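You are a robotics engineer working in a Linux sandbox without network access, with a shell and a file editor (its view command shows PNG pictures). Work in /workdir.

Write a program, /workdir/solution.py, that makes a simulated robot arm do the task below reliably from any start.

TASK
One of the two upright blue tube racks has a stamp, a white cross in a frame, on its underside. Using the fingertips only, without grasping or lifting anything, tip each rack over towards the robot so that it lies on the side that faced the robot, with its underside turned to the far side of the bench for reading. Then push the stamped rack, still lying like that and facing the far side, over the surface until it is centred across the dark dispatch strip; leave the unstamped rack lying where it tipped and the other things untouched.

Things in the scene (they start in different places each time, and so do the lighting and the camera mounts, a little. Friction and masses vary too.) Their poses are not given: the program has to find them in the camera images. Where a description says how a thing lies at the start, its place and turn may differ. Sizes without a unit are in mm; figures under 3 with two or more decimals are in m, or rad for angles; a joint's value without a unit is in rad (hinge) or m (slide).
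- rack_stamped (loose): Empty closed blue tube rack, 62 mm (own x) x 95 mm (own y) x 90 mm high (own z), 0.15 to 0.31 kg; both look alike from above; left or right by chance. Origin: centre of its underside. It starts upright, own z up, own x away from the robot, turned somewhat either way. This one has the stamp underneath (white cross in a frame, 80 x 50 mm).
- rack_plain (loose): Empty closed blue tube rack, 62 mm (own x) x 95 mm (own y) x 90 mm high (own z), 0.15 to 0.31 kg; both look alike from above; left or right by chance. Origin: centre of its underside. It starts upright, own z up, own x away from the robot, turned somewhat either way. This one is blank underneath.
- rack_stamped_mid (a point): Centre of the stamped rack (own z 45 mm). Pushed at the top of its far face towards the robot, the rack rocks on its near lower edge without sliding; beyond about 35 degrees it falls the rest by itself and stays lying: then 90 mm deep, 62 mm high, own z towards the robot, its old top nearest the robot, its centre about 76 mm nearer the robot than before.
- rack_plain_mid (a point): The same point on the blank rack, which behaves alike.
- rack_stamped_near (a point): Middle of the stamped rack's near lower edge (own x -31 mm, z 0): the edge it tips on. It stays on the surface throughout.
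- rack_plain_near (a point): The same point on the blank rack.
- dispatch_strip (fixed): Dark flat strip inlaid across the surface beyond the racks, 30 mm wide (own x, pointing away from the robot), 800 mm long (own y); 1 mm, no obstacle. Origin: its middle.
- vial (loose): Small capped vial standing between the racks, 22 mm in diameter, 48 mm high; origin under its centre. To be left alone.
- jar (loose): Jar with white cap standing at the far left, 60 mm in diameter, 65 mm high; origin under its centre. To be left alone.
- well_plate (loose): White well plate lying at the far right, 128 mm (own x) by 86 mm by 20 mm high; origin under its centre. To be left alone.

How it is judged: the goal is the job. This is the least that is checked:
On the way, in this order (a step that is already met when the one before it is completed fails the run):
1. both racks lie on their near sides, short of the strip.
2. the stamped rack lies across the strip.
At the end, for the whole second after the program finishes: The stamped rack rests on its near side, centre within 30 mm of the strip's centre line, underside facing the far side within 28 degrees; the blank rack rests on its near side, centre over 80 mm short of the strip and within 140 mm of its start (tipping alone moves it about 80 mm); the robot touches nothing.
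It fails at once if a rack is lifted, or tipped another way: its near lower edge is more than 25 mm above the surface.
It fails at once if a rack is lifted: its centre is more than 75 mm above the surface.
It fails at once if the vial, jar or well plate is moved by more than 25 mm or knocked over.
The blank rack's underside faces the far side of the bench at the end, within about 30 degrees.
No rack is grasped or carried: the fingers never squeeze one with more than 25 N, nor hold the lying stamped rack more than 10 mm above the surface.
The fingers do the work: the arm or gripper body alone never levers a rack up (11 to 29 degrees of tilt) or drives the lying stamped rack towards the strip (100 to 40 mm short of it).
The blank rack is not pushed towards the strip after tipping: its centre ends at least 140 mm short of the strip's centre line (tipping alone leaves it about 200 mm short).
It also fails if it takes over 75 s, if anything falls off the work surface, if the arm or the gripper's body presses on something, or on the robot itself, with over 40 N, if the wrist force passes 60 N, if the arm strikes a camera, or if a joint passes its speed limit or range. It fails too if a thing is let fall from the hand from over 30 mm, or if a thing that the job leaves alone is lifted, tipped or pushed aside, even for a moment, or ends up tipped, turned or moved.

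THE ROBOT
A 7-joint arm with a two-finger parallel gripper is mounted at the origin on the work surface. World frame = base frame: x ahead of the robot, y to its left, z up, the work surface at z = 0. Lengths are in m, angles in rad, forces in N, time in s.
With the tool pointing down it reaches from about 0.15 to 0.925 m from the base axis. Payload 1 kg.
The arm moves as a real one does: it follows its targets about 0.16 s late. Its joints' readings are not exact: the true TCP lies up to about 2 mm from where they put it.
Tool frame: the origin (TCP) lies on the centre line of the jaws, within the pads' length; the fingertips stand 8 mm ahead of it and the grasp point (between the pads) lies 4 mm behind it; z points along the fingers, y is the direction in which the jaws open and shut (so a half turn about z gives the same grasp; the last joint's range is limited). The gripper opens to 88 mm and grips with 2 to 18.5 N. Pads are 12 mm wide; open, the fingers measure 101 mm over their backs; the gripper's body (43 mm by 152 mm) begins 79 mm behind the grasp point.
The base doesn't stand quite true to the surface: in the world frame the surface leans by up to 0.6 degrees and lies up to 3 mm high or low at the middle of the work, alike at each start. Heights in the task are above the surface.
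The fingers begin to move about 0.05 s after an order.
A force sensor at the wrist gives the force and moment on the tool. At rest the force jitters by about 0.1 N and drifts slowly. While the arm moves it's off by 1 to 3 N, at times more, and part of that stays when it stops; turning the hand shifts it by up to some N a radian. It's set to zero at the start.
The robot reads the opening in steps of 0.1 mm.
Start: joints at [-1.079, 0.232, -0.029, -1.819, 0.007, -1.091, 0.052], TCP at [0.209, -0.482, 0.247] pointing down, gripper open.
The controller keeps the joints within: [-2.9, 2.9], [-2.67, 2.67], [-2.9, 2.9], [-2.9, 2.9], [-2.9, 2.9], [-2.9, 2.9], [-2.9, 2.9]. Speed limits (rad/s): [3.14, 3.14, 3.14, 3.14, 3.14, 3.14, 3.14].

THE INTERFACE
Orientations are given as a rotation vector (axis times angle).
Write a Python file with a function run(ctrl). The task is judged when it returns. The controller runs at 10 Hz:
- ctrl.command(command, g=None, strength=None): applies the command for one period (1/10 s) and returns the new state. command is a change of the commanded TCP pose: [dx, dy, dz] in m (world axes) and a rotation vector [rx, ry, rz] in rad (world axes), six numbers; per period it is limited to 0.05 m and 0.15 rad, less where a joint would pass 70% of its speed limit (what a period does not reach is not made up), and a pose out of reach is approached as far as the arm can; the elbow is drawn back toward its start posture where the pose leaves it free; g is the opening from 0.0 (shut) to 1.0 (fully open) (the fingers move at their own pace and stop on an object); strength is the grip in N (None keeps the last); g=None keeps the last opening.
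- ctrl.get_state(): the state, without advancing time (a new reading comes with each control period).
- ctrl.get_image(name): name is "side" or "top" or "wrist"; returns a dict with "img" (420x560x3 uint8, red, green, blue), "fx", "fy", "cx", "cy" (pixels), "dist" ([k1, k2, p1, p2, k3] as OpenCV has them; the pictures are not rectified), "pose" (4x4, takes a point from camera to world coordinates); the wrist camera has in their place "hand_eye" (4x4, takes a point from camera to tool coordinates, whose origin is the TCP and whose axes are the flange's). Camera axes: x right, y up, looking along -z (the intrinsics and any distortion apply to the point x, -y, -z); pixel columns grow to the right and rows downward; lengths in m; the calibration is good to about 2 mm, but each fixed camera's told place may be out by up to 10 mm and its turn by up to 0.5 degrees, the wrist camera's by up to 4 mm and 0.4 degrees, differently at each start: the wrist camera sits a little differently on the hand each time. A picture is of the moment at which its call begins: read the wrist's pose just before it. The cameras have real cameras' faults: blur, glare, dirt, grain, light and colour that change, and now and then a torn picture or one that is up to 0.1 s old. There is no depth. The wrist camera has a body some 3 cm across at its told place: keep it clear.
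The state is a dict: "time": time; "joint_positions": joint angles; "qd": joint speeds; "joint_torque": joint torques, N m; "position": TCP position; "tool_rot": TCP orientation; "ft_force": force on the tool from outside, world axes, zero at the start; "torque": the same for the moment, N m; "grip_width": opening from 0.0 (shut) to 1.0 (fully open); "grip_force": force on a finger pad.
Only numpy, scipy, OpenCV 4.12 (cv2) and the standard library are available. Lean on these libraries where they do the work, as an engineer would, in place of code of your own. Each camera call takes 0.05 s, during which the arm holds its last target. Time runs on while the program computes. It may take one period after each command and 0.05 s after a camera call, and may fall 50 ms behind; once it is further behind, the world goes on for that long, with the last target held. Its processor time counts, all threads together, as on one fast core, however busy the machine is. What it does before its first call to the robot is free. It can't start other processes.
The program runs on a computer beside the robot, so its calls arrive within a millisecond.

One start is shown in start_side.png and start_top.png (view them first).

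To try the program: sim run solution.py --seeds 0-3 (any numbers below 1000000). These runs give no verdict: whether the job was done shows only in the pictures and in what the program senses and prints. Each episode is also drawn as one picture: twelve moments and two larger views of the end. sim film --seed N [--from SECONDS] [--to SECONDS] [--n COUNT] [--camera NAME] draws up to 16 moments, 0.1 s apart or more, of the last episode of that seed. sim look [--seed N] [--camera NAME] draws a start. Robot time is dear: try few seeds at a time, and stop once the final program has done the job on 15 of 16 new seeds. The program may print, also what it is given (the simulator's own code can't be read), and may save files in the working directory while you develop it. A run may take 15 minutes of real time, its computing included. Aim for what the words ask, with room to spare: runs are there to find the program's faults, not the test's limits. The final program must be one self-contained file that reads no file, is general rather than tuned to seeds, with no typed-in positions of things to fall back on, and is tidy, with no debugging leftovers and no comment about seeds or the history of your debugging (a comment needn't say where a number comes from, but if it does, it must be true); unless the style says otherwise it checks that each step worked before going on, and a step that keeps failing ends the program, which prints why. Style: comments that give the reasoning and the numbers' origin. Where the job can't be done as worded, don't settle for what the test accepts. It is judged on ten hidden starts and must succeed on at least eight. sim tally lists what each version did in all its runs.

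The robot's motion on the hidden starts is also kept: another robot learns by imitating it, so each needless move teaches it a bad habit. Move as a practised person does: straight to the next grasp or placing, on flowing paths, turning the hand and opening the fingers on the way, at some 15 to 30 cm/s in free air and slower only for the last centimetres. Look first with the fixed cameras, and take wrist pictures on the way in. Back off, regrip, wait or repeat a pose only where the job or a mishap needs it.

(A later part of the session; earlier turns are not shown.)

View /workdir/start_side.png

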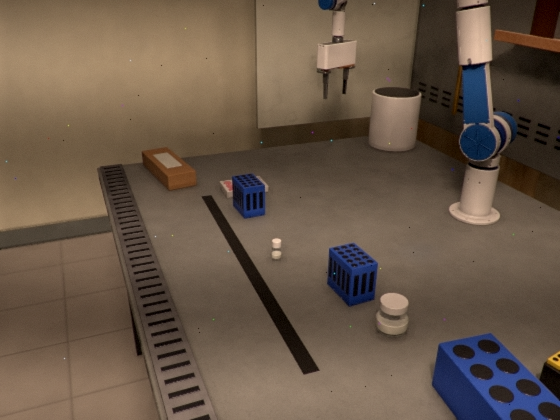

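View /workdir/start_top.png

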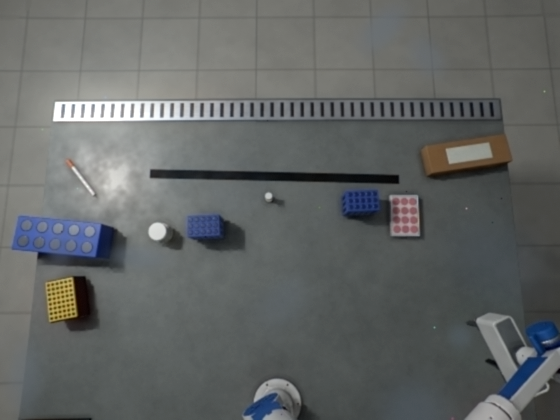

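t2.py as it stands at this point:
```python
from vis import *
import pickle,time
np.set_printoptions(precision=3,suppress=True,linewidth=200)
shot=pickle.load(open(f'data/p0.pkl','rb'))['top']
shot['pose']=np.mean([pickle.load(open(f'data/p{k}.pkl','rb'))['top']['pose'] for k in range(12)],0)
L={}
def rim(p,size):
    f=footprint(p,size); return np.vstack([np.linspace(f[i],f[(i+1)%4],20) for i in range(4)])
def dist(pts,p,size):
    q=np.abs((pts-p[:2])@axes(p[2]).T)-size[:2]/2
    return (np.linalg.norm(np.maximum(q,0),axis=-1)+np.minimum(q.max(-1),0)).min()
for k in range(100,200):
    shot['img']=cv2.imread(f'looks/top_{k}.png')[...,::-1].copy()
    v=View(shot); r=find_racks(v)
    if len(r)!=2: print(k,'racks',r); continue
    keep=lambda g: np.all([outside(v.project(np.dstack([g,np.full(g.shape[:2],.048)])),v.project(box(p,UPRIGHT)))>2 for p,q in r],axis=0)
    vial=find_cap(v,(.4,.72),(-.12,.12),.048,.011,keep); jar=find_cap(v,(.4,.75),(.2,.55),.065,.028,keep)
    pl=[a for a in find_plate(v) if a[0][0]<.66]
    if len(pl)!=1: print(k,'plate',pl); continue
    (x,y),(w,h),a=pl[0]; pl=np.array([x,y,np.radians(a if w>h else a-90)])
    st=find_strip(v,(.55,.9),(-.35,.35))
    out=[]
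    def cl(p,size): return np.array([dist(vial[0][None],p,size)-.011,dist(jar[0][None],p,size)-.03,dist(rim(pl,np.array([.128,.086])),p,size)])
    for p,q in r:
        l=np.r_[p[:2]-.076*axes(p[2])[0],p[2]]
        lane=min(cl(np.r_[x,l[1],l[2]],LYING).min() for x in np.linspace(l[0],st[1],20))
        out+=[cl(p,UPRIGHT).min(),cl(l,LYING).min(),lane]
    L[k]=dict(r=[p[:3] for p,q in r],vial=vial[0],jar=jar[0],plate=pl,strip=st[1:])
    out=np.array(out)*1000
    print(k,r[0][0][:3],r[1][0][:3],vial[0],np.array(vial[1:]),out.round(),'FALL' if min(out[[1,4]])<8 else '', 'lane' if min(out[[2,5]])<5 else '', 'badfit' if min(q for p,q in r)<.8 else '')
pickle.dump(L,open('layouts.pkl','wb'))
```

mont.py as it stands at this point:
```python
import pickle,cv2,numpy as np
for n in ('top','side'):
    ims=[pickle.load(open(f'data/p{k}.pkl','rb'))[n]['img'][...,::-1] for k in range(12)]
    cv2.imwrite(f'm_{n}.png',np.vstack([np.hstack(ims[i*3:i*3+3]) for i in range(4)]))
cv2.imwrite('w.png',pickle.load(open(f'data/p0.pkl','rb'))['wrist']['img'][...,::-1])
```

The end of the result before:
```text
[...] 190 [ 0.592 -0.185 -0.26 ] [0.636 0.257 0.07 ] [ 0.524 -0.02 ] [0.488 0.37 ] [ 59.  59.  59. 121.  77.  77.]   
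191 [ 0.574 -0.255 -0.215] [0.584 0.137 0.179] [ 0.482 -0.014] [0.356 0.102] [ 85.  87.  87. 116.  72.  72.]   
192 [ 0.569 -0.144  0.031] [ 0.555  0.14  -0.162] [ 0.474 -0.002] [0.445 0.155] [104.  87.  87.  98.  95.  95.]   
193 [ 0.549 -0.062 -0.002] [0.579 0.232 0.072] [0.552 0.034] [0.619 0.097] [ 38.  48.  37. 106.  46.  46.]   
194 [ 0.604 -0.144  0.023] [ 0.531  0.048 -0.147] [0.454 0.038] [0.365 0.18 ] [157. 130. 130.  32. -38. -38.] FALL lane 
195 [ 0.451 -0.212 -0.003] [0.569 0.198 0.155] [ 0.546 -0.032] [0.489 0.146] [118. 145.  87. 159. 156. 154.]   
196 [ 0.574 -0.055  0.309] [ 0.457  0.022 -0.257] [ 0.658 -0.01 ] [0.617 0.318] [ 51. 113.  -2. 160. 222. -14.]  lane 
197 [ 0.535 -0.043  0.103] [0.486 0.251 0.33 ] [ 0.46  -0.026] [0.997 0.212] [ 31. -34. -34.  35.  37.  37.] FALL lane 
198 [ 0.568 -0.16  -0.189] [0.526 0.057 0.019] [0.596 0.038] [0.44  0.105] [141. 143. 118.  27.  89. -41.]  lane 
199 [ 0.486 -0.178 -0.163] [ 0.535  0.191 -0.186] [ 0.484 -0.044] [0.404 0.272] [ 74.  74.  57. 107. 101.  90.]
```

```bash
cd /workdir; cat > mont3.py <<'E'
import cv2,numpy as np,sys
ks=[117,121,125,134,142,143,147,194,197,148,152,196,168,174,189,176,124,198]
ims=[cv2.putText(cv2.resize(cv2.imread(f'looks/top_{k}.png')[160:270,130:440],None,fx=2,fy=2,interpolation=cv2.INTER_CUBIC),str(k),(5,210),0,.7,(0,0,255),2) for k in ks]
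cv2.imwrite(f'm_top.png',np.vstack([np.hstack(ims[i*3:i*3+3]) for i in range(6)]))
E
python3 mont3.py
```

View /workdir/m_top.png

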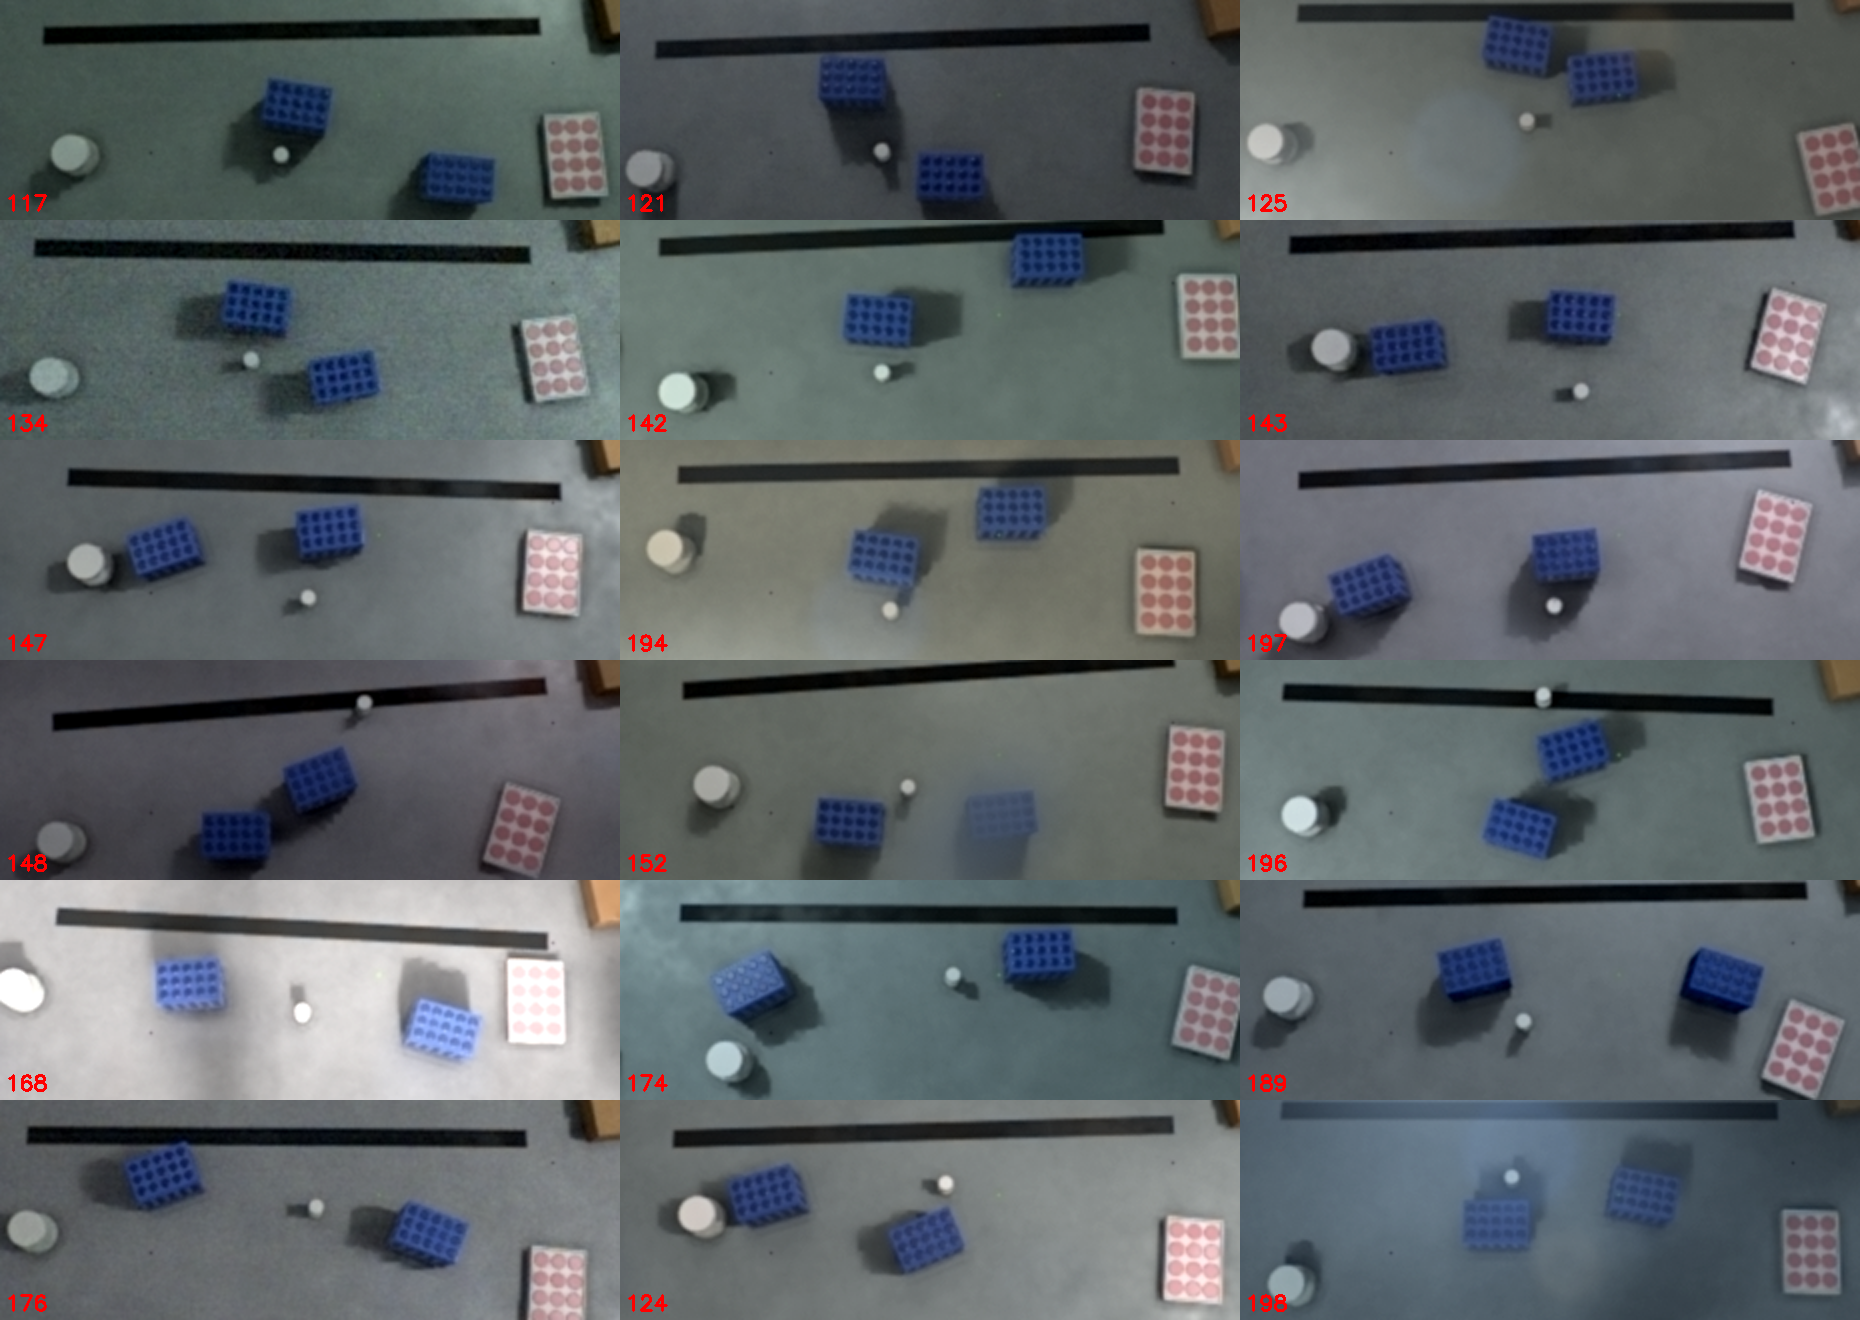

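```bash
cd /workdir; cat > solution.py <<'E'
"""Tip two tube racks towards the robot, read their undersides, push the stamped one onto the strip.

The top camera gives the layout. The wrist camera measures each rack on the way in, and
on the way out shows whether the stroke worked. Every stroke is made with both fingertips,
set apart on one face: two points of contact hold a rack's heading, one would not. Tipping
takes about 1 N, less than the force sensor's error in motion, so strokes go by sight and
the force only guards against collisions.

A pose on the bench is (x, y, yaw); a pose of the hand is (x, y, z, yaw, lean), its position
being the point midway between the fingertips. Units are m, rad and s.
"""
import itertools
from collections import namedtuple

import cv2
import numpy as np
from scipy.optimize import least_squares
from scipy.spatial.transform import Rotation

# Sizes, from the task.
UPRIGHT = np.array([0.062, 0.095, 0.090])
LYING = UPRIGHT[::-1]
FALL = (UPRIGHT[0] + LYING[0]) / 2      # how far tipping moves a rack's centre
PLATE = np.array([0.128, 0.086, 0.020])
VIAL_RADIUS, VIAL_HEIGHT = 0.011, 0.048
JAR_RADIUS, JAR_HEIGHT = 0.030, 0.065
STRIP_WIDTH, STRIP_LENGTH = 0.030, 0.800
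FULL_OPENING = 0.088
TIP_AHEAD = 0.008                       # fingertips ahead of the TCP
HALF_PAD = 0.006
FINGER = 0.0065                         # thickness: (101 mm over the backs - 88 mm) / 2

# Strokes.
TIP_HEIGHT = 0.077      # high on the 90 mm face, yet on it with the surface some 6 mm off
TIP_ANGLE = np.radians(46)              # well past the 35 degrees of balance
PUSH_HEIGHT = 0.020     # low, so that a pushed rack slides and does not rock
TIP_LEAN = np.radians(15)               # the hand leans so that the fingertips lead
PUSH_LEAN = np.radians(10)
GAP = 0.014             # fingers come down this far from a face: twice the cameras' error
EDGE_MARGIN = 0.010     # fingers stay this far inside the ends of a face
HEADROOM = 0.025        # fingertips pass this far above the racks
AIR_SPEED, ENTRY_SPEED, TOUCH_SPEED, PUSH_SPEED = 0.28, 0.13, 0.07, 0.12
ACCELERATION = 0.7
TURN_LEVER = 0.25       # m of path per rad of turn: keeps turns under the 1.5 rad/s allowed
PERIOD = 0.1
COLLISION_FORCE = 15.0  # N; sliding a 0.31 kg rack takes 3 N at most, the sensor errs by 3 N
TRIES = 4

# Planning. The limits are the task's, less a margin for the error of sight and stroke.
ROOM_WANTED, ROOM_NEEDED = 0.022, 0.009
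BLANK_SHORT = 0.146     # of the strip (task: 140 mm)
BLANK_TRAVEL = 0.125    # from its start (task: 140 mm)
BLANK_YAW = np.radians(27)              # (task: 30 degrees)
CENTRED, SQUARE = 0.012, np.radians(18)  # on the strip (task: 30 mm, 28 degrees)
CELL = 0.002            # of the maps of the bench


class Failure(Exception):
    """The job cannot go on; the message says why."""


# ---------------------------------------------------------------- geometry

def unit(angle):
    return np.stack([np.cos(angle), np.sin(angle)], axis=-1)


def wrap(angle, period=2 * np.pi):
    return (angle + period / 2) % period - period / 2


def ahead(pose, distance):
    """The pose (or poses) moved along its own x."""
    moved = np.array(pose, float)
    moved[..., :2] += distance * unit(moved[..., 2])
    return moved


def footprint(pose, size):
    signs = np.array([[1, 1], [-1, 1], [-1, -1], [1, -1]])
    return pose[:2] + signs * size[:2] / 2 @ unit(pose[2] + np.array([0, np.pi / 2]))


def box_corners(pose, size):
    return np.c_[np.tile(footprint(pose, size), (2, 1)), np.repeat([0, size[2]], 4)]


def hull(points):
    return points[cv2.convexHull(points.astype(np.float32), returnPoints=False)[:, 0]]


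def beyond(points, polygon):
    """How far points lie outside a convex polygon (negative inside)."""
    edges = np.roll(polygon, -1, axis=0) - polygon
    normals = edges[:, ::-1] * [1, -1] / np.linalg.norm(edges, axis=1, keepdims=True)
    return (points @ normals.T - (normals * polygon).sum(1)).max(-1)


def perimeter(polygon, step):
    return np.vstack([np.linspace(a, b, int(np.linalg.norm(b - a) / step) + 1, endpoint=False)
                      for a, b in zip(polygon, np.roll(polygon, -1, axis=0))])


def box_posts(pose, size):
    """A box as an obstacle: a fence of posts (x, y, radius, height)."""
    rim = perimeter(footprint(pose, size), 0.012)
    return np.c_[rim, np.tile([0.002, size[2]], (len(rim), 1))]


def room(poses, size, posts):
    """Distance from a rectangle, at each of the poses, to the nearest post (0.1 m at most)."""
    flat = poses.reshape(-1, 3)[:, :2]
    near = np.all((posts[:, :2] > flat.min(0) - 0.15) & (posts[:, :2] < flat.max(0) + 0.15), axis=1)
    posts, poses = posts[near].astype(np.float32), poses[..., None].astype(np.float32)
    dx, dy = posts[:, 0] - poses[..., 0, :], posts[:, 1] - poses[..., 1, :]
    c, s = np.cos(poses[..., 2, :]), np.sin(poses[..., 2, :])
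    u, v = np.abs(c * dx + s * dy) - float(size[0] / 2), np.abs(c * dy - s * dx) - float(size[1] / 2)
    distance = np.hypot(np.maximum(u, 0), np.maximum(v, 0)) + np.minimum(np.maximum(u, v), 0)
    return (distance - posts[:, 2]).min(-1, initial=0.1)


# ---------------------------------------------------------------- sight

class View:
    """One picture, rectified and white-balanced, with the pose of its camera."""

    def __init__(self, ctrl, name):
        state = ctrl.get_state()
        shot = ctrl.get_image(name)
        if name == "wrist":
            tool = np.eye(4)
            tool[:3, :3] = Rotation.from_rotvec(state["tool_rot"]).as_matrix()
            tool[:3, 3] = state["position"]
            pose = tool @ shot["hand_eye"]
        else:
            pose = np.array(shot["pose"])
        self.axes, self.eye = pose[:3, :3] * [1, -1, -1], pose[:3, 3]
        self.K = np.array([[shot["fx"], 0, shot["cx"]], [0, shot["fy"], shot["cy"]], [0, 0, 1]])

        img = cv2.medianBlur(shot["img"], 3)        # removes grain and hot pixels
        if np.any(shot["dist"]):
            img = cv2.undistort(img, self.K, np.asarray(shot["dist"], float))
        # Most of any picture is grey bench, so the median colour is that of the light.
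        # Clipping all channels alike keeps burnt-out patches white.
        light = np.median(img[::6, ::6].reshape(-1, 3), axis=0).astype(np.float32) + 1
        r, g, b = cv2.split(np.minimum(img / light, 255 / light.max()))
        self.white = np.minimum(r, g)
        self.blue = (b - np.maximum(r, g)) / (b + 0.3)      # 0.3 keeps noise in the dark down
        self.pink = np.minimum(r - g, r - 2 * g + b) / (r + 0.3)    # zero for brown and blue

    def project(self, points):
        p = (points - self.eye) @ self.axes @ self.K.T
        return p[..., :2] / np.maximum(p[..., 2:], 1e-3)

    def sample(self, channel, points):
        uv = self.project(points).astype(np.float32)
        return cv2.remap(channel, uv, None, cv2.INTER_LINEAR, borderMode=cv2.BORDER_REPLICATE)

    def silhouette(self, pose, size):
        return hull(self.project(box_corners(pose, size)))


def bench_grid(xs, ys, z):
    x, y = np.meshgrid(np.arange(*xs, CELL), np.arange(*ys, CELL), indexing="ij")
    return np.dstack([x, y, np.full_like(x, z)])


def peak(score):
    return np.unravel_index(score.argmax(), score.shape)


def fit_rack(view, guess, size, other):
    """Fit a box's silhouette to the blue outline near a guess, ignoring the other rack.

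    Returns the pose and the share of the silhouette that the outline bears out.
    """
    expected = view.silhouette(guess, size)
    reach = 0.4 * np.ptp(expected, axis=0).min()
    low = np.maximum(expected.min(0) - reach, 0).astype(int)
    high = np.maximum(expected.max(0) + reach, 0).astype(int)
    blue = view.blue[low[1]:high[1], low[0]:high[0]]
    if min(blue.shape) < 10:
        return guess, 0.0
    # Glare and smudges pale the colour, so the threshold follows the rack's own blue.
    threshold = max(0.04, 0.4 * np.percentile(blue, 90))
    mask = cv2.morphologyEx((blue > threshold).astype(np.uint8), cv2.MORPH_OPEN, np.ones((2, 2)))
    contours = cv2.findContours(mask, cv2.RETR_EXTERNAL, cv2.CHAIN_APPROX_NONE)[0]
    points = np.vstack([np.empty((0, 2))] + [c[:, 0] for c in contours if len(c) > 30])
    points = points[np.all((points > 0) & (points < np.array(blue.shape[::-1]) - 1), axis=1)] + low
    theirs = beyond(points, view.silhouette(*other))
    points = points[theirs > np.minimum(beyond(points, expected), 0.3 * reach)]
    if len(points) < 30:
        return guess, 0.0

    def misfit(p):      # the fourth unknown is the blur's widening of the outline, in pixels
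        return np.append(beyond(points, view.silhouette(p, size)) - p[3], p[3])

    p = np.append(guess, 0.0)
    for tolerance in (0.3 * reach, 1.0):
        p = least_squares(misfit, p, loss="cauchy", f_scale=tolerance, max_nfev=12,
                          x_scale=[0.001, 0.001, 0.02, 1]).x
    outline = perimeter(view.silhouette(p, size), 3)
    miss = np.linalg.norm(outline[:, None] - points, axis=2).min(1)
    return p[:3], np.mean(miss < 3)


def find_racks(view):
    """The two bluest rack-sized patches of the bench in front of the robot, fitted as boxes."""
    grid = bench_grid((0.32, 0.78), (-0.40, 0.40), 0.07)
    blue = np.clip(view.sample(view.blue, grid), 0, 0.25)
    guesses = []
    for _ in range(2):
        score = cv2.blur(blue, (round(UPRIGHT[1] / CELL), round(UPRIGHT[0] / CELL)))
        guesses.append(np.append(grid[peak(cv2.GaussianBlur(score, (0, 0), 4))][:2], 0))
        blue[beyond(grid[..., :2], footprint(guesses[-1], UPRIGHT)) < 0.015] = 0
    fits = [fit_rack(view, a, UPRIGHT, (b, UPRIGHT)) for a, b in itertools.permutations(guesses)]
    return [pose for pose, support in fits if support > 0.6]


def find_strip(view, nearest):
    """The straight band beyond x = nearest that is darker than the bench on both sides."""
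    n = round(STRIP_WIDTH / CELL)
    best = (0, None)
    for yaw in np.arange(-0.15, 0.15, 0.01):
        grid = bench_grid((nearest - STRIP_WIDTH, nearest + 0.35), (-0.3, 0.3), 0)[:, ::5].copy()
        grid[..., 0] -= np.tan(yaw) * grid[..., 1]
        band = cv2.blur(view.sample(view.white, grid), (1, n))
        contrast = 1 - band[n:-n] / (np.minimum(band[:-2 * n], band[2 * n:]) + 0.05)
        score = np.clip(contrast, 0, 1).mean(1)
        if score.max() > best[0]:
            best = score.max(), np.array([nearest + score.argmax() * CELL, 0, yaw])
    return best[1] if best[0] > 0.15 else None


def find_cap(view, ys, radius, height, racks):
    """A white disc at the given height: brighter inside its rim than outside, all the way round."""
    grid = bench_grid((0.34, 0.76), ys, height)
    light = cv2.GaussianBlur(np.log(view.sample(view.white, grid) + 0.1), (0, 0), 1.2)
    ring = unit(np.arange(12) * np.pi / 6)

    def around(r):
        return np.array([np.roll(light, step, (0, 1)) for step in np.rint(ring * r / CELL).astype(int)])

    steps = np.sort(around(radius - 0.006) - around(radius + 0.005), axis=0)
    score = steps[:6].mean(0)       # the weaker half: an edge or a corner scores nothing
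    for pose in racks:
        score[beyond(view.project(grid), view.silhouette(pose, UPRIGHT)) < 2] = 0
    return np.array([*grid[peak(score)][:2], radius, height]) if score.max() > 0.015 else None


def find_plate(view):
    """The well plate as an obstacle, from the patch of its pink wells."""
    grid = bench_grid((0.32, 0.72), (-0.56, -0.20), PLATE[2])
    pink = cv2.GaussianBlur(view.sample(view.pink, grid), (0, 0), 2)
    pink -= np.median(pink)
    level = cv2.blur(pink, (35, 35))
    mask = cv2.morphologyEx((pink > 0.5 * level.max()).astype(np.uint8), cv2.MORPH_CLOSE, np.ones((9, 9)))
    labels = cv2.connectedComponents(mask)[1]
    if level.max() < 0.01 or not labels[peak(level)]:
        return None
    centre, sides, angle = cv2.minAreaRect(grid[labels == labels[peak(level)], :2].astype(np.float32))
    # What glare hides of the wells may lie at either end, so it is allowed for at both.
    size = PLATE + np.append(np.abs(PLATE[:2] - sorted(sides, reverse=True)), 0)
    return box_posts(np.array([*centre, np.radians(angle if sides[0] > sides[1] else angle + 90)]), size)


def stamp_share(view, pose):
    """The share of a lying rack's stamp area (80 x 50 mm) that is white; None if not in sight."""
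    face = ahead(pose, LYING[0] / 2)[:2]
    sight = view.eye - np.append(face, LYING[2] / 2)
    if sight[:2] @ unit(pose[2]) < 0.25 * np.linalg.norm(sight):       # flatter than 15 degrees
        return None
    across, up = np.meshgrid(np.linspace(-0.036, 0.036, 37), np.linspace(-0.021, 0.021, 15))
    points = np.dstack([face + across[..., None] * unit(pose[2] + np.pi / 2), LYING[2] / 2 + up])
    top = np.dstack([pose[:2] + across[..., None] * unit(pose[2] + np.pi / 2) + 2 * up[..., None] * unit(pose[2]),
                     np.full_like(up, LYING[2])])
    blue = view.sample(view.blue, points)
    return np.mean(blue < 0.5 * np.percentile(view.sample(view.blue, top), 75))


class Rack:
    def __init__(self, pose):
        self.pose, self.start = pose, pose[:2].copy()
        self.size = UPRIGHT
        self.measured = False           # by the wrist camera
        self.readings = []              # stamp shares

    @property
    def lying(self):
        return self.size is LYING

    @property
    def stamp(self):
        return np.median(self.readings) if self.readings else None


class Scene:
    """Where things are: first as the top camera has it, then shifted to agree with the wrist's."""

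    def __init__(self, ctrl):
        for _ in range(TRIES):
            view = View(ctrl, "top")
            poses = find_racks(view)
            if len(poses) < 2:
                missing = "both racks"
                continue
            found = {"the strip": find_strip(view, max(p[0] for p in poses)),
                     "the vial": find_cap(view, (-0.2, 0.2), VIAL_RADIUS, VIAL_HEIGHT, poses),
                     "the jar": find_cap(view, (0.2, 0.52), JAR_RADIUS, JAR_HEIGHT, poses),
                     "the well plate": find_plate(view)}
            missing = " or ".join(name for name, thing in found.items() if thing is None)
            if not missing:
                self.racks = [Rack(pose) for pose in poses]
                self.strip, *others = found.values()
                self.posts = np.vstack(others)
                return
        raise Failure(f"the top camera does not show {missing}")

    def other(self, rack):
        return self.racks[rack is self.racks[0]]

    def obstacles(self, rack):
        other = self.other(rack)
        return np.vstack([self.posts, box_posts(other.pose, other.size)])

    def short_of_strip(self, poses):
        return (self.strip[:2] - poses[..., :2]) @ unit(self.strip[2])

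    def headroom(self):
        return max(JAR_HEIGHT, *(rack.size[2] for rack in self.racks)) + HEADROOM

    def update(self, rack, pose, size):
        if not rack.measured:
            # The top camera's error, up to 20 mm, is much the same for all that it saw.
            shift = pose[:2] - rack.pose[:2]
            self.posts[:, :2] += shift
            self.strip[:2] += shift
            for each in self.racks:
                if not each.measured:
                    each.pose[:2] += shift
                    each.start += shift
        rack.pose, rack.size, rack.measured = pose, size, True


# ---------------------------------------------------------------- planning

# A push: the rack's poses along it, with yaw replaced by the heading of the pushed face's
# inward normal; `face` is that heading less the rack's yaw.
Push = namedtuple("Push", "cost room face path")
FROM_NEAR, FROM_RIGHT, FROM_LEFT, FROM_FAR = 0.0, np.pi / 2, -np.pi / 2, np.pi


def face_size(size, face):
    """Depth and width of a rack as the fingers meet it."""
    return size[[1, 0]] if face in (FROM_LEFT, FROM_RIGHT) else size[:2]


def opening_for(width):
    return width - 2 * (FINGER + EDGE_MARGIN)


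def crowding(clearance):
    return (np.maximum(ROOM_WANTED - clearance, 0) / 0.006) ** 2


def finger_room(paths, depth, width, posts):
    """Room for the fingers behind a face: the gap, the pads, and 15 mm for their lean."""
    length = GAP + 2 * HALF_PAD + 0.015
    return room(ahead(paths, -(depth + length) / 2), (length, width - 2 * EDGE_MARGIN), posts)


def push_shapes(heading, turns, bulges, drifts):
    """Paths of unit length. The rack turns by `turn`, swinging out by `bulge` on the way,
    and moves askew to its heading by a drift angle that changes evenly (all in degrees)."""
    options = np.radians(list(itertools.product(turns, bulges, drifts, drifts)))
    turn, bulge, first, last = options.T[..., None]
    t = np.linspace(0, 1, 21)
    yaw = heading + turn * t + 4 * bulge * t * (1 - t)
    drift = first + (last - first) * t
    course = unit(yaw + drift)
    steps = (course[:, 1:] + course[:, :-1]) / (2 * (len(t) - 1))
    return np.pad(steps.cumsum(1), ((0, 0), (1, 0), (0, 0))), yaw, drift


def rate_pushes(pose, size, face, shapes, lengths, posts):
    """Scale shapes to their lengths; return the stable ones with their room and their cost.

    Two fingers keep hold of a sliding box as long as the line of the pushing force passes
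    between them. With the box's weight at its corners, radius c, that line meets the face
    c^2 * curvature + depth / 2 * tan(drift) from the middle.
    """
    offsets, yaw, drift = shapes
    depth, width = face_size(size, face)
    curvature = np.gradient(yaw, axis=1) * (yaw.shape[1] - 1) / lengths[:, None]
    line = (depth ** 2 + width ** 2) / 4 * curvature + depth / 2 * np.tan(drift)
    strain = np.abs(line).max(1) / (opening_for(width) / 2)
    stable = strain < 0.8
    paths = np.dstack([pose[:2] + offsets * lengths[:, None, None], yaw])[stable]
    clearance = np.minimum(room(paths, (depth, width), posts).min(1),
                           finger_room(paths[:, ::4], depth, width, posts).min(1))
    effort = strain ** 2 + (drift ** 2).mean(1) / 0.3 ** 2 + lengths / 0.05
    return paths, clearance, effort[stable] + crowding(clearance)


def slides(pose, size, face, posts):
    """Short pushes on one face, of 10 to 100 mm, with the poses in which they leave the rack."""
    shapes = push_shapes(pose[2] + face, (-6, 0, 6), (0,), (-12, 0, 12))
    lengths = np.arange(0.01, 0.105, 0.01)
    paths, clearance, cost = rate_pushes(pose, size, face, [np.repeat(a, len(lengths), 0) for a in shapes],
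                                         np.tile(lengths, len(shapes[0])), posts)
    return paths, clearance, cost, paths[:, -1] - [0, 0, face]


def cheapest(face, paths, clearance, cost):
    i = cost.argmin()
    return Push(cost[i], clearance[i], face, paths[i])


def fall_room(poses, posts):
    """Room for upright racks to fall, and for the fingers that tip them."""
    tall = posts[posts[:, 3] > TIP_HEIGHT - 0.015]
    return np.minimum(room(ahead(poses, -FALL), LYING, posts),
                      finger_room(poses + [0, 0, np.pi], *UPRIGHT[:2], tall))


def blank_excess(scene, rack, poses):
    """By how much a rack tipped from these poses would miss the limits for the blank one (m)."""
    fallen = ahead(poses, -FALL)
    return np.max([BLANK_SHORT - scene.short_of_strip(fallen),
                   np.linalg.norm(fallen[..., :2] - rack.start, axis=-1) - BLANK_TRAVEL,
                   (np.abs(fallen[..., 2]) - BLANK_YAW) * 0.1], axis=0)


def plan_clearing(scene, rack, maybe_blank, faces=(FROM_RIGHT, FROM_LEFT, FROM_FAR)):
    """The slide that an upright rack needs before it is tipped; None if it needs none."""
    posts = scene.obstacles(rack)

    def cost_of_tipping(poses):
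        excess = np.maximum(blank_excess(scene, rack, poses) + 0.008, 0) * maybe_blank
        return crowding(fall_room(poses, posts)) + (excess / 0.003) ** 2

    free = fall_room(rack.pose, posts) > ROOM_NEEDED
    if free and not (maybe_blank and blank_excess(scene, rack, rack.pose) > 0):
        return None
    options = []
    for face in faces:
        paths, clearance, cost, ends = slides(rack.pose, UPRIGHT, face, posts)
        options.append(cheapest(face, paths, clearance, cost + cost_of_tipping(ends)))
    best = min(options, key=lambda push: push.cost)
    return None if free and best.cost > cost_of_tipping(rack.pose) else best


def plan_run(scene, pose, posts, fine=True):
    """One steered push from the near face that ends square on the strip's centre line."""
    turns = np.degrees(scene.strip[2] - pose[2]) + np.array([-12, -6, 0, 6, 12] if fine else [0])
    shapes = push_shapes(pose[2], np.append(turns, 0), (-12, -6, 0, 6, 12) if fine else (-8, 0, 8),
                         (-18, -9, 0, 9, 18) if fine else (-12, 0, 12))
    lengths = max(scene.short_of_strip(pose), 0.001) / (shapes[0][:, -1] @ unit(scene.strip[2]))
    paths, clearance, cost = rate_pushes(pose, LYING, FROM_NEAR, shapes, lengths, posts)
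    skew = (paths[:, -1, 2] - scene.strip[2]) / np.radians(6)
    overhang = np.maximum(np.abs(paths[:, -1, 1] - scene.strip[1]) - (STRIP_LENGTH - LYING[1]) / 2 + 0.03, 0)
    return cheapest(FROM_NEAR, paths, clearance, cost + skew ** 2 + (overhang / 0.01) ** 2)


def plan_dispatch(scene, rack, faces=(FROM_NEAR, FROM_RIGHT, FROM_LEFT)):
    """The next push for the stamped rack: to the strip, or first aside if its lane is blocked."""
    posts = scene.obstacles(rack)
    options = [plan_run(scene, rack.pose, posts)] if FROM_NEAR in faces else []
    if options and options[0].room > 1.5 * ROOM_NEEDED:
        return options[0]
    for face in set(faces) - {FROM_NEAR}:
        paths, clearance, cost, ends = slides(rack.pose, LYING, face, posts)
        straight = np.all(np.isclose(paths[:, -1, :2] - paths[:, -2, :2], paths[:, 1, :2] - paths[:, 0, :2]), axis=1)
        for i in np.flatnonzero(straight & (clearance > 0)):
            total = cost[i] + plan_run(scene, ends[i], posts, fine=False).cost
            options.append(Push(total, clearance[i], face, paths[i]))
    return min(options, key=lambda push: push.cost, default=None)


# ---------------------------------------------------------------- motion

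def rounded(corners, radius):
    """A path through hand poses, with each corner cut by a parabola."""
    corners = np.asarray(corners, float)
    t = np.linspace(0, 1, 12)[:, None]
    pieces = [corners[:1]]
    for before, corner, after in zip(corners, corners[1:], corners[2:]):
        a, b = (corner + (end - corner) * min(0.5, radius / (np.linalg.norm((end - corner)[:3]) + 1e-9))
                for end in (before, after))
        pieces.append((1 - t) ** 2 * a + 2 * t * (1 - t) * corner + t ** 2 * b)
    return np.vstack(pieces + [corners[-1:]])


def hand_at(pose, z, lean):
    return np.array([pose[0], pose[1], z, pose[2], lean])


class Arm:
    """Runs the hand along paths, carrying its speed over from one path to the next."""

    def __init__(self, ctrl):
        self.ctrl = ctrl
        state = ctrl.get_state()
        self.tcp, self.rotation = np.array(state["position"]), Rotation.from_rotvec(state["tool_rot"])
        x, _, z = self.rotation.as_matrix().T
        self.pose = np.array([*(self.tcp + TIP_AHEAD * z), np.arctan2(x[1], x[0]), np.arcsin(x[2])])
        self.speed = 0.0

    def step(self, pose, opening=None):
        rotation = Rotation.from_euler("ZYX", [pose[3], -pose[4], np.pi])
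        tcp = pose[:3] - rotation.apply([0, 0, TIP_AHEAD])
        command = np.r_[tcp - self.tcp, (rotation * self.rotation.inv()).as_rotvec()]
        self.pose, self.tcp, self.rotation = pose, tcp, rotation
        return self.ctrl.command(command, g=None if opening is None else opening / FULL_OPENING)

    def schedule(self, legs, end_speed):
        """Poses one period apart along legs of (path, top speed), within ACCELERATION."""
        path = np.vstack([self.pose] + [poses for poses, _ in legs])
        limits = np.concatenate([[legs[0][1]]] + [np.full(len(poses), top) for poses, top in legs])
        scale = [1, 1, 1, TURN_LEVER, TURN_LEVER]
        along = np.r_[0, np.linalg.norm(np.diff(path, axis=0) * scale, axis=1).cumsum()]
        s, ds = np.linspace(0, along[-1], int(along[-1] / 0.002) + 3, retstep=True)
        path = np.column_stack([np.interp(s, along, column) for column in path.T])
        bend = np.linalg.norm(np.gradient(np.gradient(path[:, :3], ds, axis=0), ds, axis=0), axis=1)
        v2 = np.minimum(limits[np.searchsorted(along, s).clip(0, len(limits) - 1)] ** 2,
                        1.5 * ACCELERATION / (bend + 1e-6))
        v2[0], v2[-1] = self.speed ** 2, min(v2[-1], end_speed ** 2)
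        gain = 2 * ACCELERATION * s         # what v^2 may change by since the start
        v2 = np.minimum(np.minimum.accumulate(v2 - gain) + gain,
                        np.minimum.accumulate((v2 + gain)[::-1])[::-1] - gain)
        v = np.sqrt(np.maximum(v2, 1e-6))
        time = np.r_[0, (2 * ds / (v[1:] + v[:-1])).cumsum()]
        ticks = np.linspace(0, time[-1], max(1, round(time[-1] / PERIOD)) + 1)[1:]
        self.speed = v[-1]
        return np.column_stack([np.interp(ticks, time, column) for column in path.T])

    def follow(self, legs, end_speed, opening=None):
        """Run along the legs, yielding after each period how many are left."""
        poses = self.schedule(legs, end_speed)
        for i, pose in enumerate(poses):
            force = np.linalg.norm(self.step(pose, opening)["ft_force"])
            if force > COLLISION_FORCE:
                for earlier in poses[max(i - 4, 0):i][::-1]:
                    self.step(earlier)
                raise Failure(f"the hand met something with {force:.0f} N")
            yield len(poses) - 1 - i

    def run(self, legs, end_speed):
        for _ in self.follow(legs, end_speed):
            pass

    def rest(self):
        self.speed = 0.0
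        self.step(self.pose)


# ---------------------------------------------------------------- the job

class Job:
    def __init__(self, ctrl):
        self.ctrl = ctrl
        self.scene = Scene(ctrl)
        self.arm = Arm(ctrl)

    def sight(self, rack, candidates):
        """One wrist picture of a rack that should be in one of the candidate (pose, size)."""
        view, other = View(self.ctrl, "wrist"), self.scene.other(rack)
        for guess, size in candidates:
            pose, support = fit_rack(view, guess, size, (other.pose, other.size))
            if support > 0.6:
                share = stamp_share(view, pose) if size is LYING else None
                if share is not None:
                    rack.readings.append(share)
                return pose, size
        return None

    def measure(self, rack, motion, candidates):
        """Measure a rack in the last periods of a motion.

        A picture may be torn or old, so two must agree; the hand stops for more only if none do.
        """
        sights = [self.sight(rack, candidates) for left in motion if left < 3]
        for _ in range(2 * TRIES):
            for a, b in itertools.combinations([s for s in sights[::-1] if s], 2):
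                if a[1] is b[1] and np.all(np.abs(a[0] - b[0]) < [0.004, 0.004, 0.05]):
                    return self.scene.update(rack, (a[0] + b[0]) / 2, a[1])
            self.arm.rest()
            sights.append(self.sight(rack, candidates))
        raise Failure("the wrist camera does not find the rack where it should be")

    def grip(self, rack, face, lean):
        """The hand's turn from the stroke's heading, its lean, and the standoff from the centre.

        Half a turn gives the same two fingertips, so the camera stays on the outer side."""
        heading = rack.pose[2] + face
        turn = wrap(heading - 0.3 * self.arm.pose[3], np.pi) + 0.3 * self.arm.pose[3] - heading
        if face in (FROM_NEAR, FROM_FAR):
            turn = -face
        return turn, lean * np.cos(turn), face_size(rack.size, face)[0] / 2 + HALF_PAD

    def approach(self, rack, face, lean):
        """Fly to above the start of a stroke, measuring the rack on the way in."""
        turn, lean, standoff = grip = self.grip(rack, face, lean)
        entry = ahead(rack.pose + [0, 0, face], -standoff - GAP) + [0, 0, turn]
        low = self.scene.headroom()
        high = max(low + 0.035, min(self.arm.pose[2], low + 0.05))
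        corners = [self.arm.pose, hand_at(entry, high, lean), hand_at(entry, low, lean)]
        if self.arm.pose[2] < high - 0.002:
            corners.insert(1, np.r_[self.arm.pose[:2], high, self.arm.pose[3:]])
        motion = self.arm.follow([(rounded(corners, 0.06), AIR_SPEED)], ENTRY_SPEED,
                                 opening_for(face_size(rack.size, face)[1]))
        self.measure(rack, motion, [(rack.pose, rack.size)])
        return grip

    def entry(self, contact, heading):
        """Legs from above, down behind a face and forward to touch it."""
        back = contact - GAP * np.r_[unit(heading), 0, 0, 0]
        over = back + [0, 0, 0.6 * (self.arm.pose[2] - back[2]), 0, 0]
        path = rounded([self.arm.pose, over, back, contact], 0.012)
        return [(path[:-12], 1.5 * ENTRY_SPEED), (path[-12:], TOUCH_SPEED)]

    def tip(self, rack, grip):
        """Carry the top of the far face round the near lower edge, then rise and look.

        On that circle the fingertips do not rub down the face, which would hold the rack back."""
        turn, lean, _ = grip
        pivot = ahead(rack.pose, -UPRIGHT[0] / 2)
        angles = np.arctan2(TIP_HEIGHT, UPRIGHT[0]) + np.linspace(0, TIP_ANGLE, 20)
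        arc = np.array([hand_at(ahead(pivot, out + HALF_PAD), z, lean)
                        for out, z in np.hypot(TIP_HEIGHT, UPRIGHT[0]) * unit(angles)])
        away = rounded([arc[-1], hand_at(ahead(pivot, -0.015), arc[-1, 2], lean),
                        hand_at(ahead(pivot, -0.010), arc[-1, 2] + 0.04, lean)], 0.015)
        legs = self.entry(arc[0], rack.pose[2] + np.pi) + [(arc, 1.3 * TOUCH_SPEED), (away, TOUCH_SPEED)]
        self.measure(rack, self.arm.follow(legs, TOUCH_SPEED),
                     [(ahead(rack.pose, -FALL), LYING), (rack.pose, UPRIGHT)])

    def push(self, rack, push, grip):
        """Slide a rack along a planned path, then draw the fingers off it, rise and look."""
        if push.room < 0.003:
            raise Failure("there is no way to slide the rack without touching something")
        turn, lean, standoff = grip
        track = np.array([hand_at(pose + [0, 0, turn], PUSH_HEIGHT, lean) for pose in ahead(push.path, -standoff)])
        self.arm.run(self.entry(track[0], push.path[0, 2]) + [(track, PUSH_SPEED)], 0.0)
        back = track[-1] - GAP * np.r_[unit(push.path[-1, 2]), 0, 0, 0]
        away = rounded([track[-1], back, np.r_[back[:2], self.scene.headroom(), back[3:]]], 0.02)
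        self.arm.rest()
        self.measure(rack, self.arm.follow([(away, 1.5 * ENTRY_SPEED)], 0.0),
                     [(push.path[-1] - [0, 0, push.face], rack.size), (rack.pose, rack.size)])

    def lay_down(self, rack):
        other = self.scene.other(rack)
        maybe_blank = other.stamp is None or other.stamp > STAMPED
        for _ in range(TRIES + 1):
            slide = plan_clearing(self.scene, rack, maybe_blank)
            if slide is None:
                grip = self.approach(rack, FROM_FAR, TIP_LEAN)
                if fall_room(rack.pose, self.scene.obstacles(rack)) > 0.6 * ROOM_NEEDED:
                    self.tip(rack, grip)
            else:
                grip = self.approach(rack, slide.face, PUSH_LEAN)
                slide = plan_clearing(self.scene, rack, maybe_blank, [slide.face])
                if slide is not None:
                    self.push(rack, slide, grip)
            if rack.lying:
                return
        raise Failure("a rack is still upright after several tries")

    def dispatch(self, rack):
        for _ in range(TRIES):
            face = plan_dispatch(self.scene, rack).face
            grip = self.approach(rack, face, PUSH_LEAN)
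            push = plan_dispatch(self.scene, rack, [face])
            if push is not None:
                self.push(rack, push, grip)
            short, skew = self.scene.short_of_strip(rack.pose), rack.pose[2] - self.scene.strip[2]
            if abs(short) < CENTRED and abs(skew) < SQUARE:
                return print(f"Done: stamped rack {1000 * short:+.0f} mm short of the strip's centre line, "
                             f"{np.degrees(skew):+.0f} degrees from square.")
            if short < CENTRED:
                break
        raise Failure(f"the stamped rack lies {1000 * short:+.0f} mm short of the strip's centre line, "
                      f"{np.degrees(skew):+.0f} degrees from square")

    def tipping_order(self):
        """The rack nearer to the hand first, unless it stands in the other's way less than it is hindered."""
        first, second = sorted(self.scene.racks, key=lambda r: np.linalg.norm(r.pose[:2] - self.arm.pose[:2]))

        def tightest(a, b):
            return min(fall_room(a.pose, box_posts(b.pose, UPRIGHT)),
                       fall_room(b.pose, box_posts(ahead(a.pose, -FALL), LYING)), ROOM_WANTED)

        return (first, second) if tightest(first, second) >= tightest(second, first) else (second, first)

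    def run(self):
        for rack in self.tipping_order():
            self.lay_down(rack)
        print([r.readings for r in self.scene.racks])
        self.dispatch(max(self.scene.racks, key=lambda r: r.stamp or 0))


STAMPED = 0.2


def run(ctrl):
    try:
        Job(ctrl).run()
    except Failure as failure:
        print(f"Stopped: {failure}.")
E
cat > dev.py <<'E'
import numpy as np, pickle, os, time
S={}
exec(compile(open('solution.py').read(),'solution.py','exec'),S)
np.set_printoptions(precision=4,suppress=True,linewidth=200)
class Rec:
    def __init__(s,c): s.c=c; s.log=[]; s.cmd=[]; s.ev=[]
    def get_state(s): return s.c.get_state()
    def command(s,c,g=None,strength=None):
        st=s.c.command(c,g=g); s.cmd.append((np.array(c),st)); return st
    def get_image(s,n):
        st=s.c.get_state(); im=s.c.get_image(n); s.log.append(dict(name=n,state=st,shot=im,fits=[])); return im
def run(ctrl):
    r=Rec(ctrl); s0=ctrl.get_state()
    f0=S['fit_rack']
    def fit(v,g,size,o):
        p,q=f0(v,g,size,o); r.log[-1]['fits'].append((g.copy(),size,(o[0].copy(),o[1]),p.copy(),q)); return p,q
    S['fit_rack']=fit
    J=S['Job']; jobs=[]
    def wrapm(name):
        m=getattr(J,name)
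        def w(self,rack,*a):
            jobs.append(self); t=ctrl.get_state()['time']; p=rack.pose.copy()
            if name=='push': print(f'  push face {a[0].face:.2f} room {a[0].room*1000:.0f} cost {a[0].cost:.1f} to',a[0].path[-1]-[0,0,a[0].face])
            out=m(self,rack,*a)
            print(f'{t:.1f}-{ctrl.get_state()["time"]:.1f} {name}',p,'->',rack.pose,'lying' if rack.lying else '', np.round(rack.readings,2) if name=='tip' else '')
            return out
        setattr(J,name,w)
    for n in ('approach','tip','push'): wrapm(n)
    try: S['run'](r)
    finally:
        for _ in range(3): ctrl.command(np.zeros(6))
        r.get_image('wrist'); r.get_image('top'); r.get_image('side')
        k=len([f for f in os.listdir('data') if f.startswith('r')])
        sc=jobs[-1].scene if jobs else None
        pickle.dump(dict(log=r.log,cmd=r.cmd,s0=s0,strip=sc and sc.strip,posts=sc and sc.posts,racks=sc and [x.pose for x in sc.racks]),open(f'data/r{k}_{int(time.time()*1e3)%100000}.pkl','wb'))
        print('record',k)
E
cat > off.py <<'E'
from solution import *
import solution as S, pickle, time, glob
np.set_printoptions(precision=3,suppress=True,linewidth=200)
class Fake:
    def __init__(s,shot,state=None): s.shot,s.state=shot,state
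    def get_state(s): return s.state
    def get_image(s,n): return s.shot
P=[pickle.load(open(f'data/p{k}.pkl','rb')) for k in range(12)]
def look(k):
    if k<12: return Fake(P[k]['top'],P[k]['state'])
    shot=dict(P[0]['top']); shot['pose']=np.mean([p['top']['pose'] for p in P],0); shot['img']=cv2.imread(f'looks/top_{k}.png')[...,::-1].copy()
    return Fake(shot,P[0]['state'])
def rec(k): return pickle.load(open(glob.glob(f'data/r{k}_*')[0],'rb'))
E
cat > t3.py <<'E'
from off import *
L=pickle.load(open('layouts.pkl','rb'))
for k in list(range(12))+list(range(100,200)):
    t=time.process_time()
    try: j=Job(look(k))
    except Failure as e: print(k,e); continue
    sc=j.scene; msg=''
    if k in L:
        if np.linalg.norm(sc.posts[0,:2]-L[k]['vial'])>.005: msg+=f' VIAL {sc.posts[0,:2]} {L[k]["vial"]}'
        if np.linalg.norm(sc.posts[1,:2]-L[k]['jar'])>.006: msg+=f' JAR {sc.posts[1,:2]} {L[k]["jar"]}'
        if np.linalg.norm(sc.posts[2:,:2].mean(0)-L[k]['plate'][:2])>.008 or len(sc.posts)>46: msg+=f' PLATE {len(sc.posts)}'
        d=np.abs(np.array(sorted([r.pose for r in sc.racks],key=lambda p:p[1]))-L[k]['r']).max(0)
        if d[:2].max()>.003 or d[2]>.05: msg+=f' RACK {d}'
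        if abs(sc.strip[0]-L[k]['strip'][0])>.004: msg+=' STRIP'
    order=j.tipping_order()
    if order[0].pose[1]>order[1].pose[1]: msg+=' leftfirst'
    for r in order:
        s=plan_clearing(sc,r,True)
        if s:
            msg+=f' | slide(fall {fall_room(r.pose,sc.obstacles(r))*1e3:.0f} short {sc.short_of_strip(ahead(r.pose,-FALL))*1e3:.0f} yaw {np.degrees(r.pose[2]):.0f}) f{s.face:.1f} d{(s.path[-1]-s.path[0])} room {s.room*1e3:.0f} cost {s.cost:.1f}'
            r.pose=s.path[-1]-[0,0,s.face]
            msg+=f' -> fall {fall_room(r.pose,sc.obstacles(r))*1e3:.0f}'
            if plan_clearing(sc,r,True): msg+=' AGAIN'
        r.pose=ahead(r.pose,-FALL); r.size=LYING
    t0=time.process_time()-t
    for r in order:
        t=time.process_time(); p=plan_dispatch(sc,r); t=time.process_time()-t
        if p.face or p.room<.016 or t>.08 or abs(p.path[-1,2]-sc.strip[2])>.12: msg+=f' | push f{p.face:.1f} room {p.room*1e3:.0f} cost {p.cost:.1f} d{p.path[-1]-p.path[0]} t{t:.2f}'
    if msg: print(k,f'{t0:.2f}',msg)
E
OMP_NUM_THREADS=1 OPENBLAS_NUM_THREADS=1 python3 t3.py
```

```text
5 0.10  | slide(fall 14 short 138 yaw -2) f3.1 d[-0.02  -0.     0.105] room 22 cost 0.8 -> fall 20
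10 0.09  | push f1.6 room 92 cost 6.3 d[0.002 0.04  0.   ] t0.05
11 0.09  | push f-1.6 room 43 cost 8.1 d[ 0.005 -0.1    0.   ] t0.08
100 0.11  RACK [0.003 0.004 0.026]
101 0.10  RACK [0.003 0.003 0.003]
102 0.10  RACK [0.004 0.003 0.027]
103 0.10  RACK [0.004 0.003 0.031]
104 0.10  RACK [0.004 0.003 0.011]
105 0.10  RACK [0.003 0.003 0.023]
106 0.10  RACK [0.003 0.003 0.018]
107 0.10  RACK [0.004 0.003 0.011]
108 0.10  RACK [0.003 0.003 0.001]
109 0.09  RACK [0.003 0.003 0.009]
110 0.10  RACK [0.004 0.003 0.015]
111 0.10  RACK [0.003 0.003 0.017]
112 0.11  VIAL [0.528 0.192] [0.574 0.012] RACK [0.003 0.003 0.001] | slide(fall -8 short 236 yaw -15) f-1.6 d[-0.008 -0.029  0.   ] room -4 cost 19.4 -> fall 22
113 0.11  RACK [0.003 0.003 0.007] | slide(fall 14 short 145 yaw -4) f3.1 d[-0.02   0.003 -0.105] room 22 cost 0.8 -> fall 20
114 0.10  RACK [0.003 0.003 0.015]
115 0.10  RACK [0.003 0.003 0.023]
116 0.10  RACK [0.003 0.003 0.012]
117 0.10  RACK [0.004 0.003 0.01 ] | slide(fall -43 short 211 yaw -9) f-1.6 d[-0.006 -0.06   0.105] room 29 cost 1.3 -> fall 25
119 0.10  JAR [0.448 0.322] [0.45  0.332] RACK [0.004 0.003 0.022]
120 0.09  RACK [0.003 0.003 0.018]
121 0.11  RACK [0.003 0.003 0.024] | slide(fall -19 short 154 yaw 0) f1.6 d[-0.    0.04  0.  ] room 59 cost 1.0 -> fall 21
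122 0.11  RACK [0.003 0.003 0.018] | slide(fall 65 short 137 yaw 2) f3.1 d[-0.02  -0.001  0.   ] room 72 cost 0.4 -> fall 65
123 0.11  RACK [0.004 0.003 0.03 ] | slide(fall 100 short 251 yaw -28) f3.1 d[-0.018  0.008  0.105] room 53 cost 0.7 -> fall 100
124 0.10  RACK [0.003 0.003 0.006]
125 0.11  RACK [0.003 0.003 0.003] | slide(fall -19 short 142 yaw -11) f1.6 d[-0.002  0.08   0.   ] room 47 cost 14.9 -> fall 50 AGAIN
126 0.10  | slide(fall 54 short 164 yaw 27) f3.1 d[-0.018 -0.008 -0.105] room 54 cost 0.7 -> fall 57
127 0.09  RACK [0.003 0.003 0.018]
128 0.09  RACK [0.003 0.003 0.008]
129 0.09  RACK [0.003 0.003 0.009]
130 0.10  RACK [0.003 0.006 0.027] | push f0.0 room 15 cost 6.1 d[ 0.246  0.005 -0.06 ] t0.01 | push f0.0 room 13 cost 7.0 d[ 0.245  0.006 -0.068] t0.02
131 0.09  RACK [0.003 0.003 0.016]
132 0.09  RACK [0.003 0.003 0.016]
133 0.09  RACK [0.003 0.003 0.003]
134 0.10  RACK [0.003 0.003 0.009] | slide(fall -55 short 181 yaw -11) f1.6 d[ 0.017  0.068 -0.105] room 32 cost 1.5 -> fall 22
135 0.09  RACK [0.004 0.003 0.029]
136 0.10  RACK [0.003 0.003 0.013]
137 0.09  RACK [0.003 0.003 0.003]
138 0.10  RACK [0.003 0.003 0.01 ]
139 0.10  RACK [0.003 0.003 0.005]
140 0.10  RACK [0.003 0.003 0.011]
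141 0.10  RACK [0.003 0.003 0.005]
142 0.11  RACK [0.003 0.003 0.024] | slide(fall 100 short 134 yaw 1) f3.1 d[-0.02  -0.001  0.   ] room 100 cost 0.4 -> fall 100 | slide(fall -54 short 224 yaw -4) f1.6 d[ 0.009  0.069 -0.105] room 33 cost 1.5 -> fall 24
143 0.11  RACK [0.004 0.003 0.011] | slide(fall -24 short 222 yaw -2) f1.6 d[ 0.006  0.07  -0.105] room 64 cost 1.5 -> fall 28
144 0.11  RACK [0.004 0.003 0.033]
145 0.10  RACK [0.003 0.003 0.015]
146 0.10  RACK [0.003 0.004 0.019]
147 0.11  JAR [0.518 0.31 ] [0.522 0.316] RACK [0.003 0.003 0.018] | slide(fall -15 short 166 yaw 7) f-1.6 d[ 0.005 -0.04   0.   ] room 49 cost 0.8 -> fall 25
148 0.10  RACK [0.003 0.003 0.023]
149 0.10  RACK [0.004 0.004 0.036]
150 0.10  RACK [0.004 0.003 0.011]
151 0.11  RACK [0.003 0.003 0.023] | slide(fall 3 short 183 yaw 13) f1.6 d[-0.004  0.019  0.   ] room 61 cost 0.4 -> fall 23
152 the top camera does not show both racks
153 the top camera does not show both racks
154 0.09  RACK [0.003 0.003 0.006]
155 0.10  RACK [0.003 0.004 0.04 ]
156 0.11  RACK [0.005 0.002 0.018] | slide(fall 8 short 240 yaw 1) f1.6 d[-0.    0.02  0.  ] room 31 cost 0.4 -> fall 28
157 0.10  RACK [0.003 0.003 0.008]
158 0.10  RACK [0.004 0.003 0.026]
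159 0.10  JAR [0.528 0.332] [0.532 0.338] RACK [0.003 0.003 0.015]
160 0.10  JAR [0.482 0.354] [0.482 0.362] RACK [0.004 0.003 0.012]
161 0.10  RACK [0.003 0.004 0.018]
162 0.10  RACK [0.003 0.003 0.006]
163 0.11  RACK [0.004 0.003 0.012] | slide(fall 30 short 142 yaw -1) f3.1 d[-0.02  0.    0.  ] room 30 cost 0.4 -> fall 30
164 0.11  RACK [0.003 0.003 0.01 ]
165 0.10  RACK [0.003 0.003 0.008]
166 0.11  RACK [0.004 0.003 0.017]
169 0.12  RACK [0.004 0.003 0.015] | slide(fall 40 short 132 yaw 11) f3.1 d[-0.029 -0.006  0.   ] room 40 cost 0.6 -> fall 47
170 0.10  RACK [0.003 0.003 0.011]
171 0.10  RACK [0.003 0.005 0.011]
172 0.10  RACK [0.003 0.004 0.013]
173 0.10  RACK [0.003 0.004 0.017]
174 0.12  RACK [0.003 0.003 0.01 ] | slide(fall 3 short 199 yaw 26) f-1.6 d[ 0.017 -0.024 -0.105] room 29 cost 1.1 -> fall 24
175 0.10  RACK [0.004 0.003 0.001]
176 0.11  RACK [0.003 0.003 0.004]
177 0.10  RACK [0.004 0.004 0.007]
178 0.10  RACK [0.004 0.003 0.004]
179 0.10  RACK [0.003 0.003 0.015]
180 0.10  RACK [0.003 0.003 0.006]
181 0.10  RACK [0.004 0.002 0.004]
182 0.09  RACK [0.003 0.003 0.004]
183 0.10  RACK [0.003 0.003 0.018]
184 0.10  RACK [0.003 0.003 0.002]
185 0.09  RACK [0.004 0.004 0.017]
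186 0.09  RACK [0.003 0.003 0.017]
187 0.10  RACK [0.003 0.003 0.029] | slide(fall 4 short 197 yaw -6) f1.6 d[0.002 0.02  0.   ] room 78 cost 0.4 -> fall 24
188 0.09  RACK [0.003 0.004 0.02 ]
189 0.10  RACK [0.003 0.003 0.007] | slide(fall -7 short 210 yaw 14) f1.6 d[-0.007  0.029  0.   ] room 45 cost 0.6 -> fall 23
190 0.10  RACK [0.003 0.003 0.01 ] | slide(fall 77 short 140 yaw 3) f3.1 d[-0.02  -0.001  0.   ] room 100 cost 0.4 -> fall 100
191 0.10  RACK [0.003 0.003 0.021]
192 0.10  RACK [0.004 0.004 0.017]
193 0.09  RACK [0.003 0.004 0.004]
194 0.11  RACK [0.004 0.003 0.014] | slide(fall -43 short 229 yaw -8) f1.6 d[ 0.012  0.059 -0.105] room 28 cost 1.3 -> fall 24
196 0.11  RACK [0.003 0.003 0.008] leftfirst | slide(fall 7 short 287 yaw -15) f1.6 d[0.01  0.039 0.   ] room 48 cost 0.8 -> fall 23
197 0.11  RACK [0.003 0.003 0.023] | slide(fall -33 short 230 yaw 5) f-1.6 d[ 0.005 -0.06   0.   ] room 28 cost 1.2 -> fall 27
198 the top camera does not show both racks
199 0.10  RACK [0.003 0.003 0.005]
```

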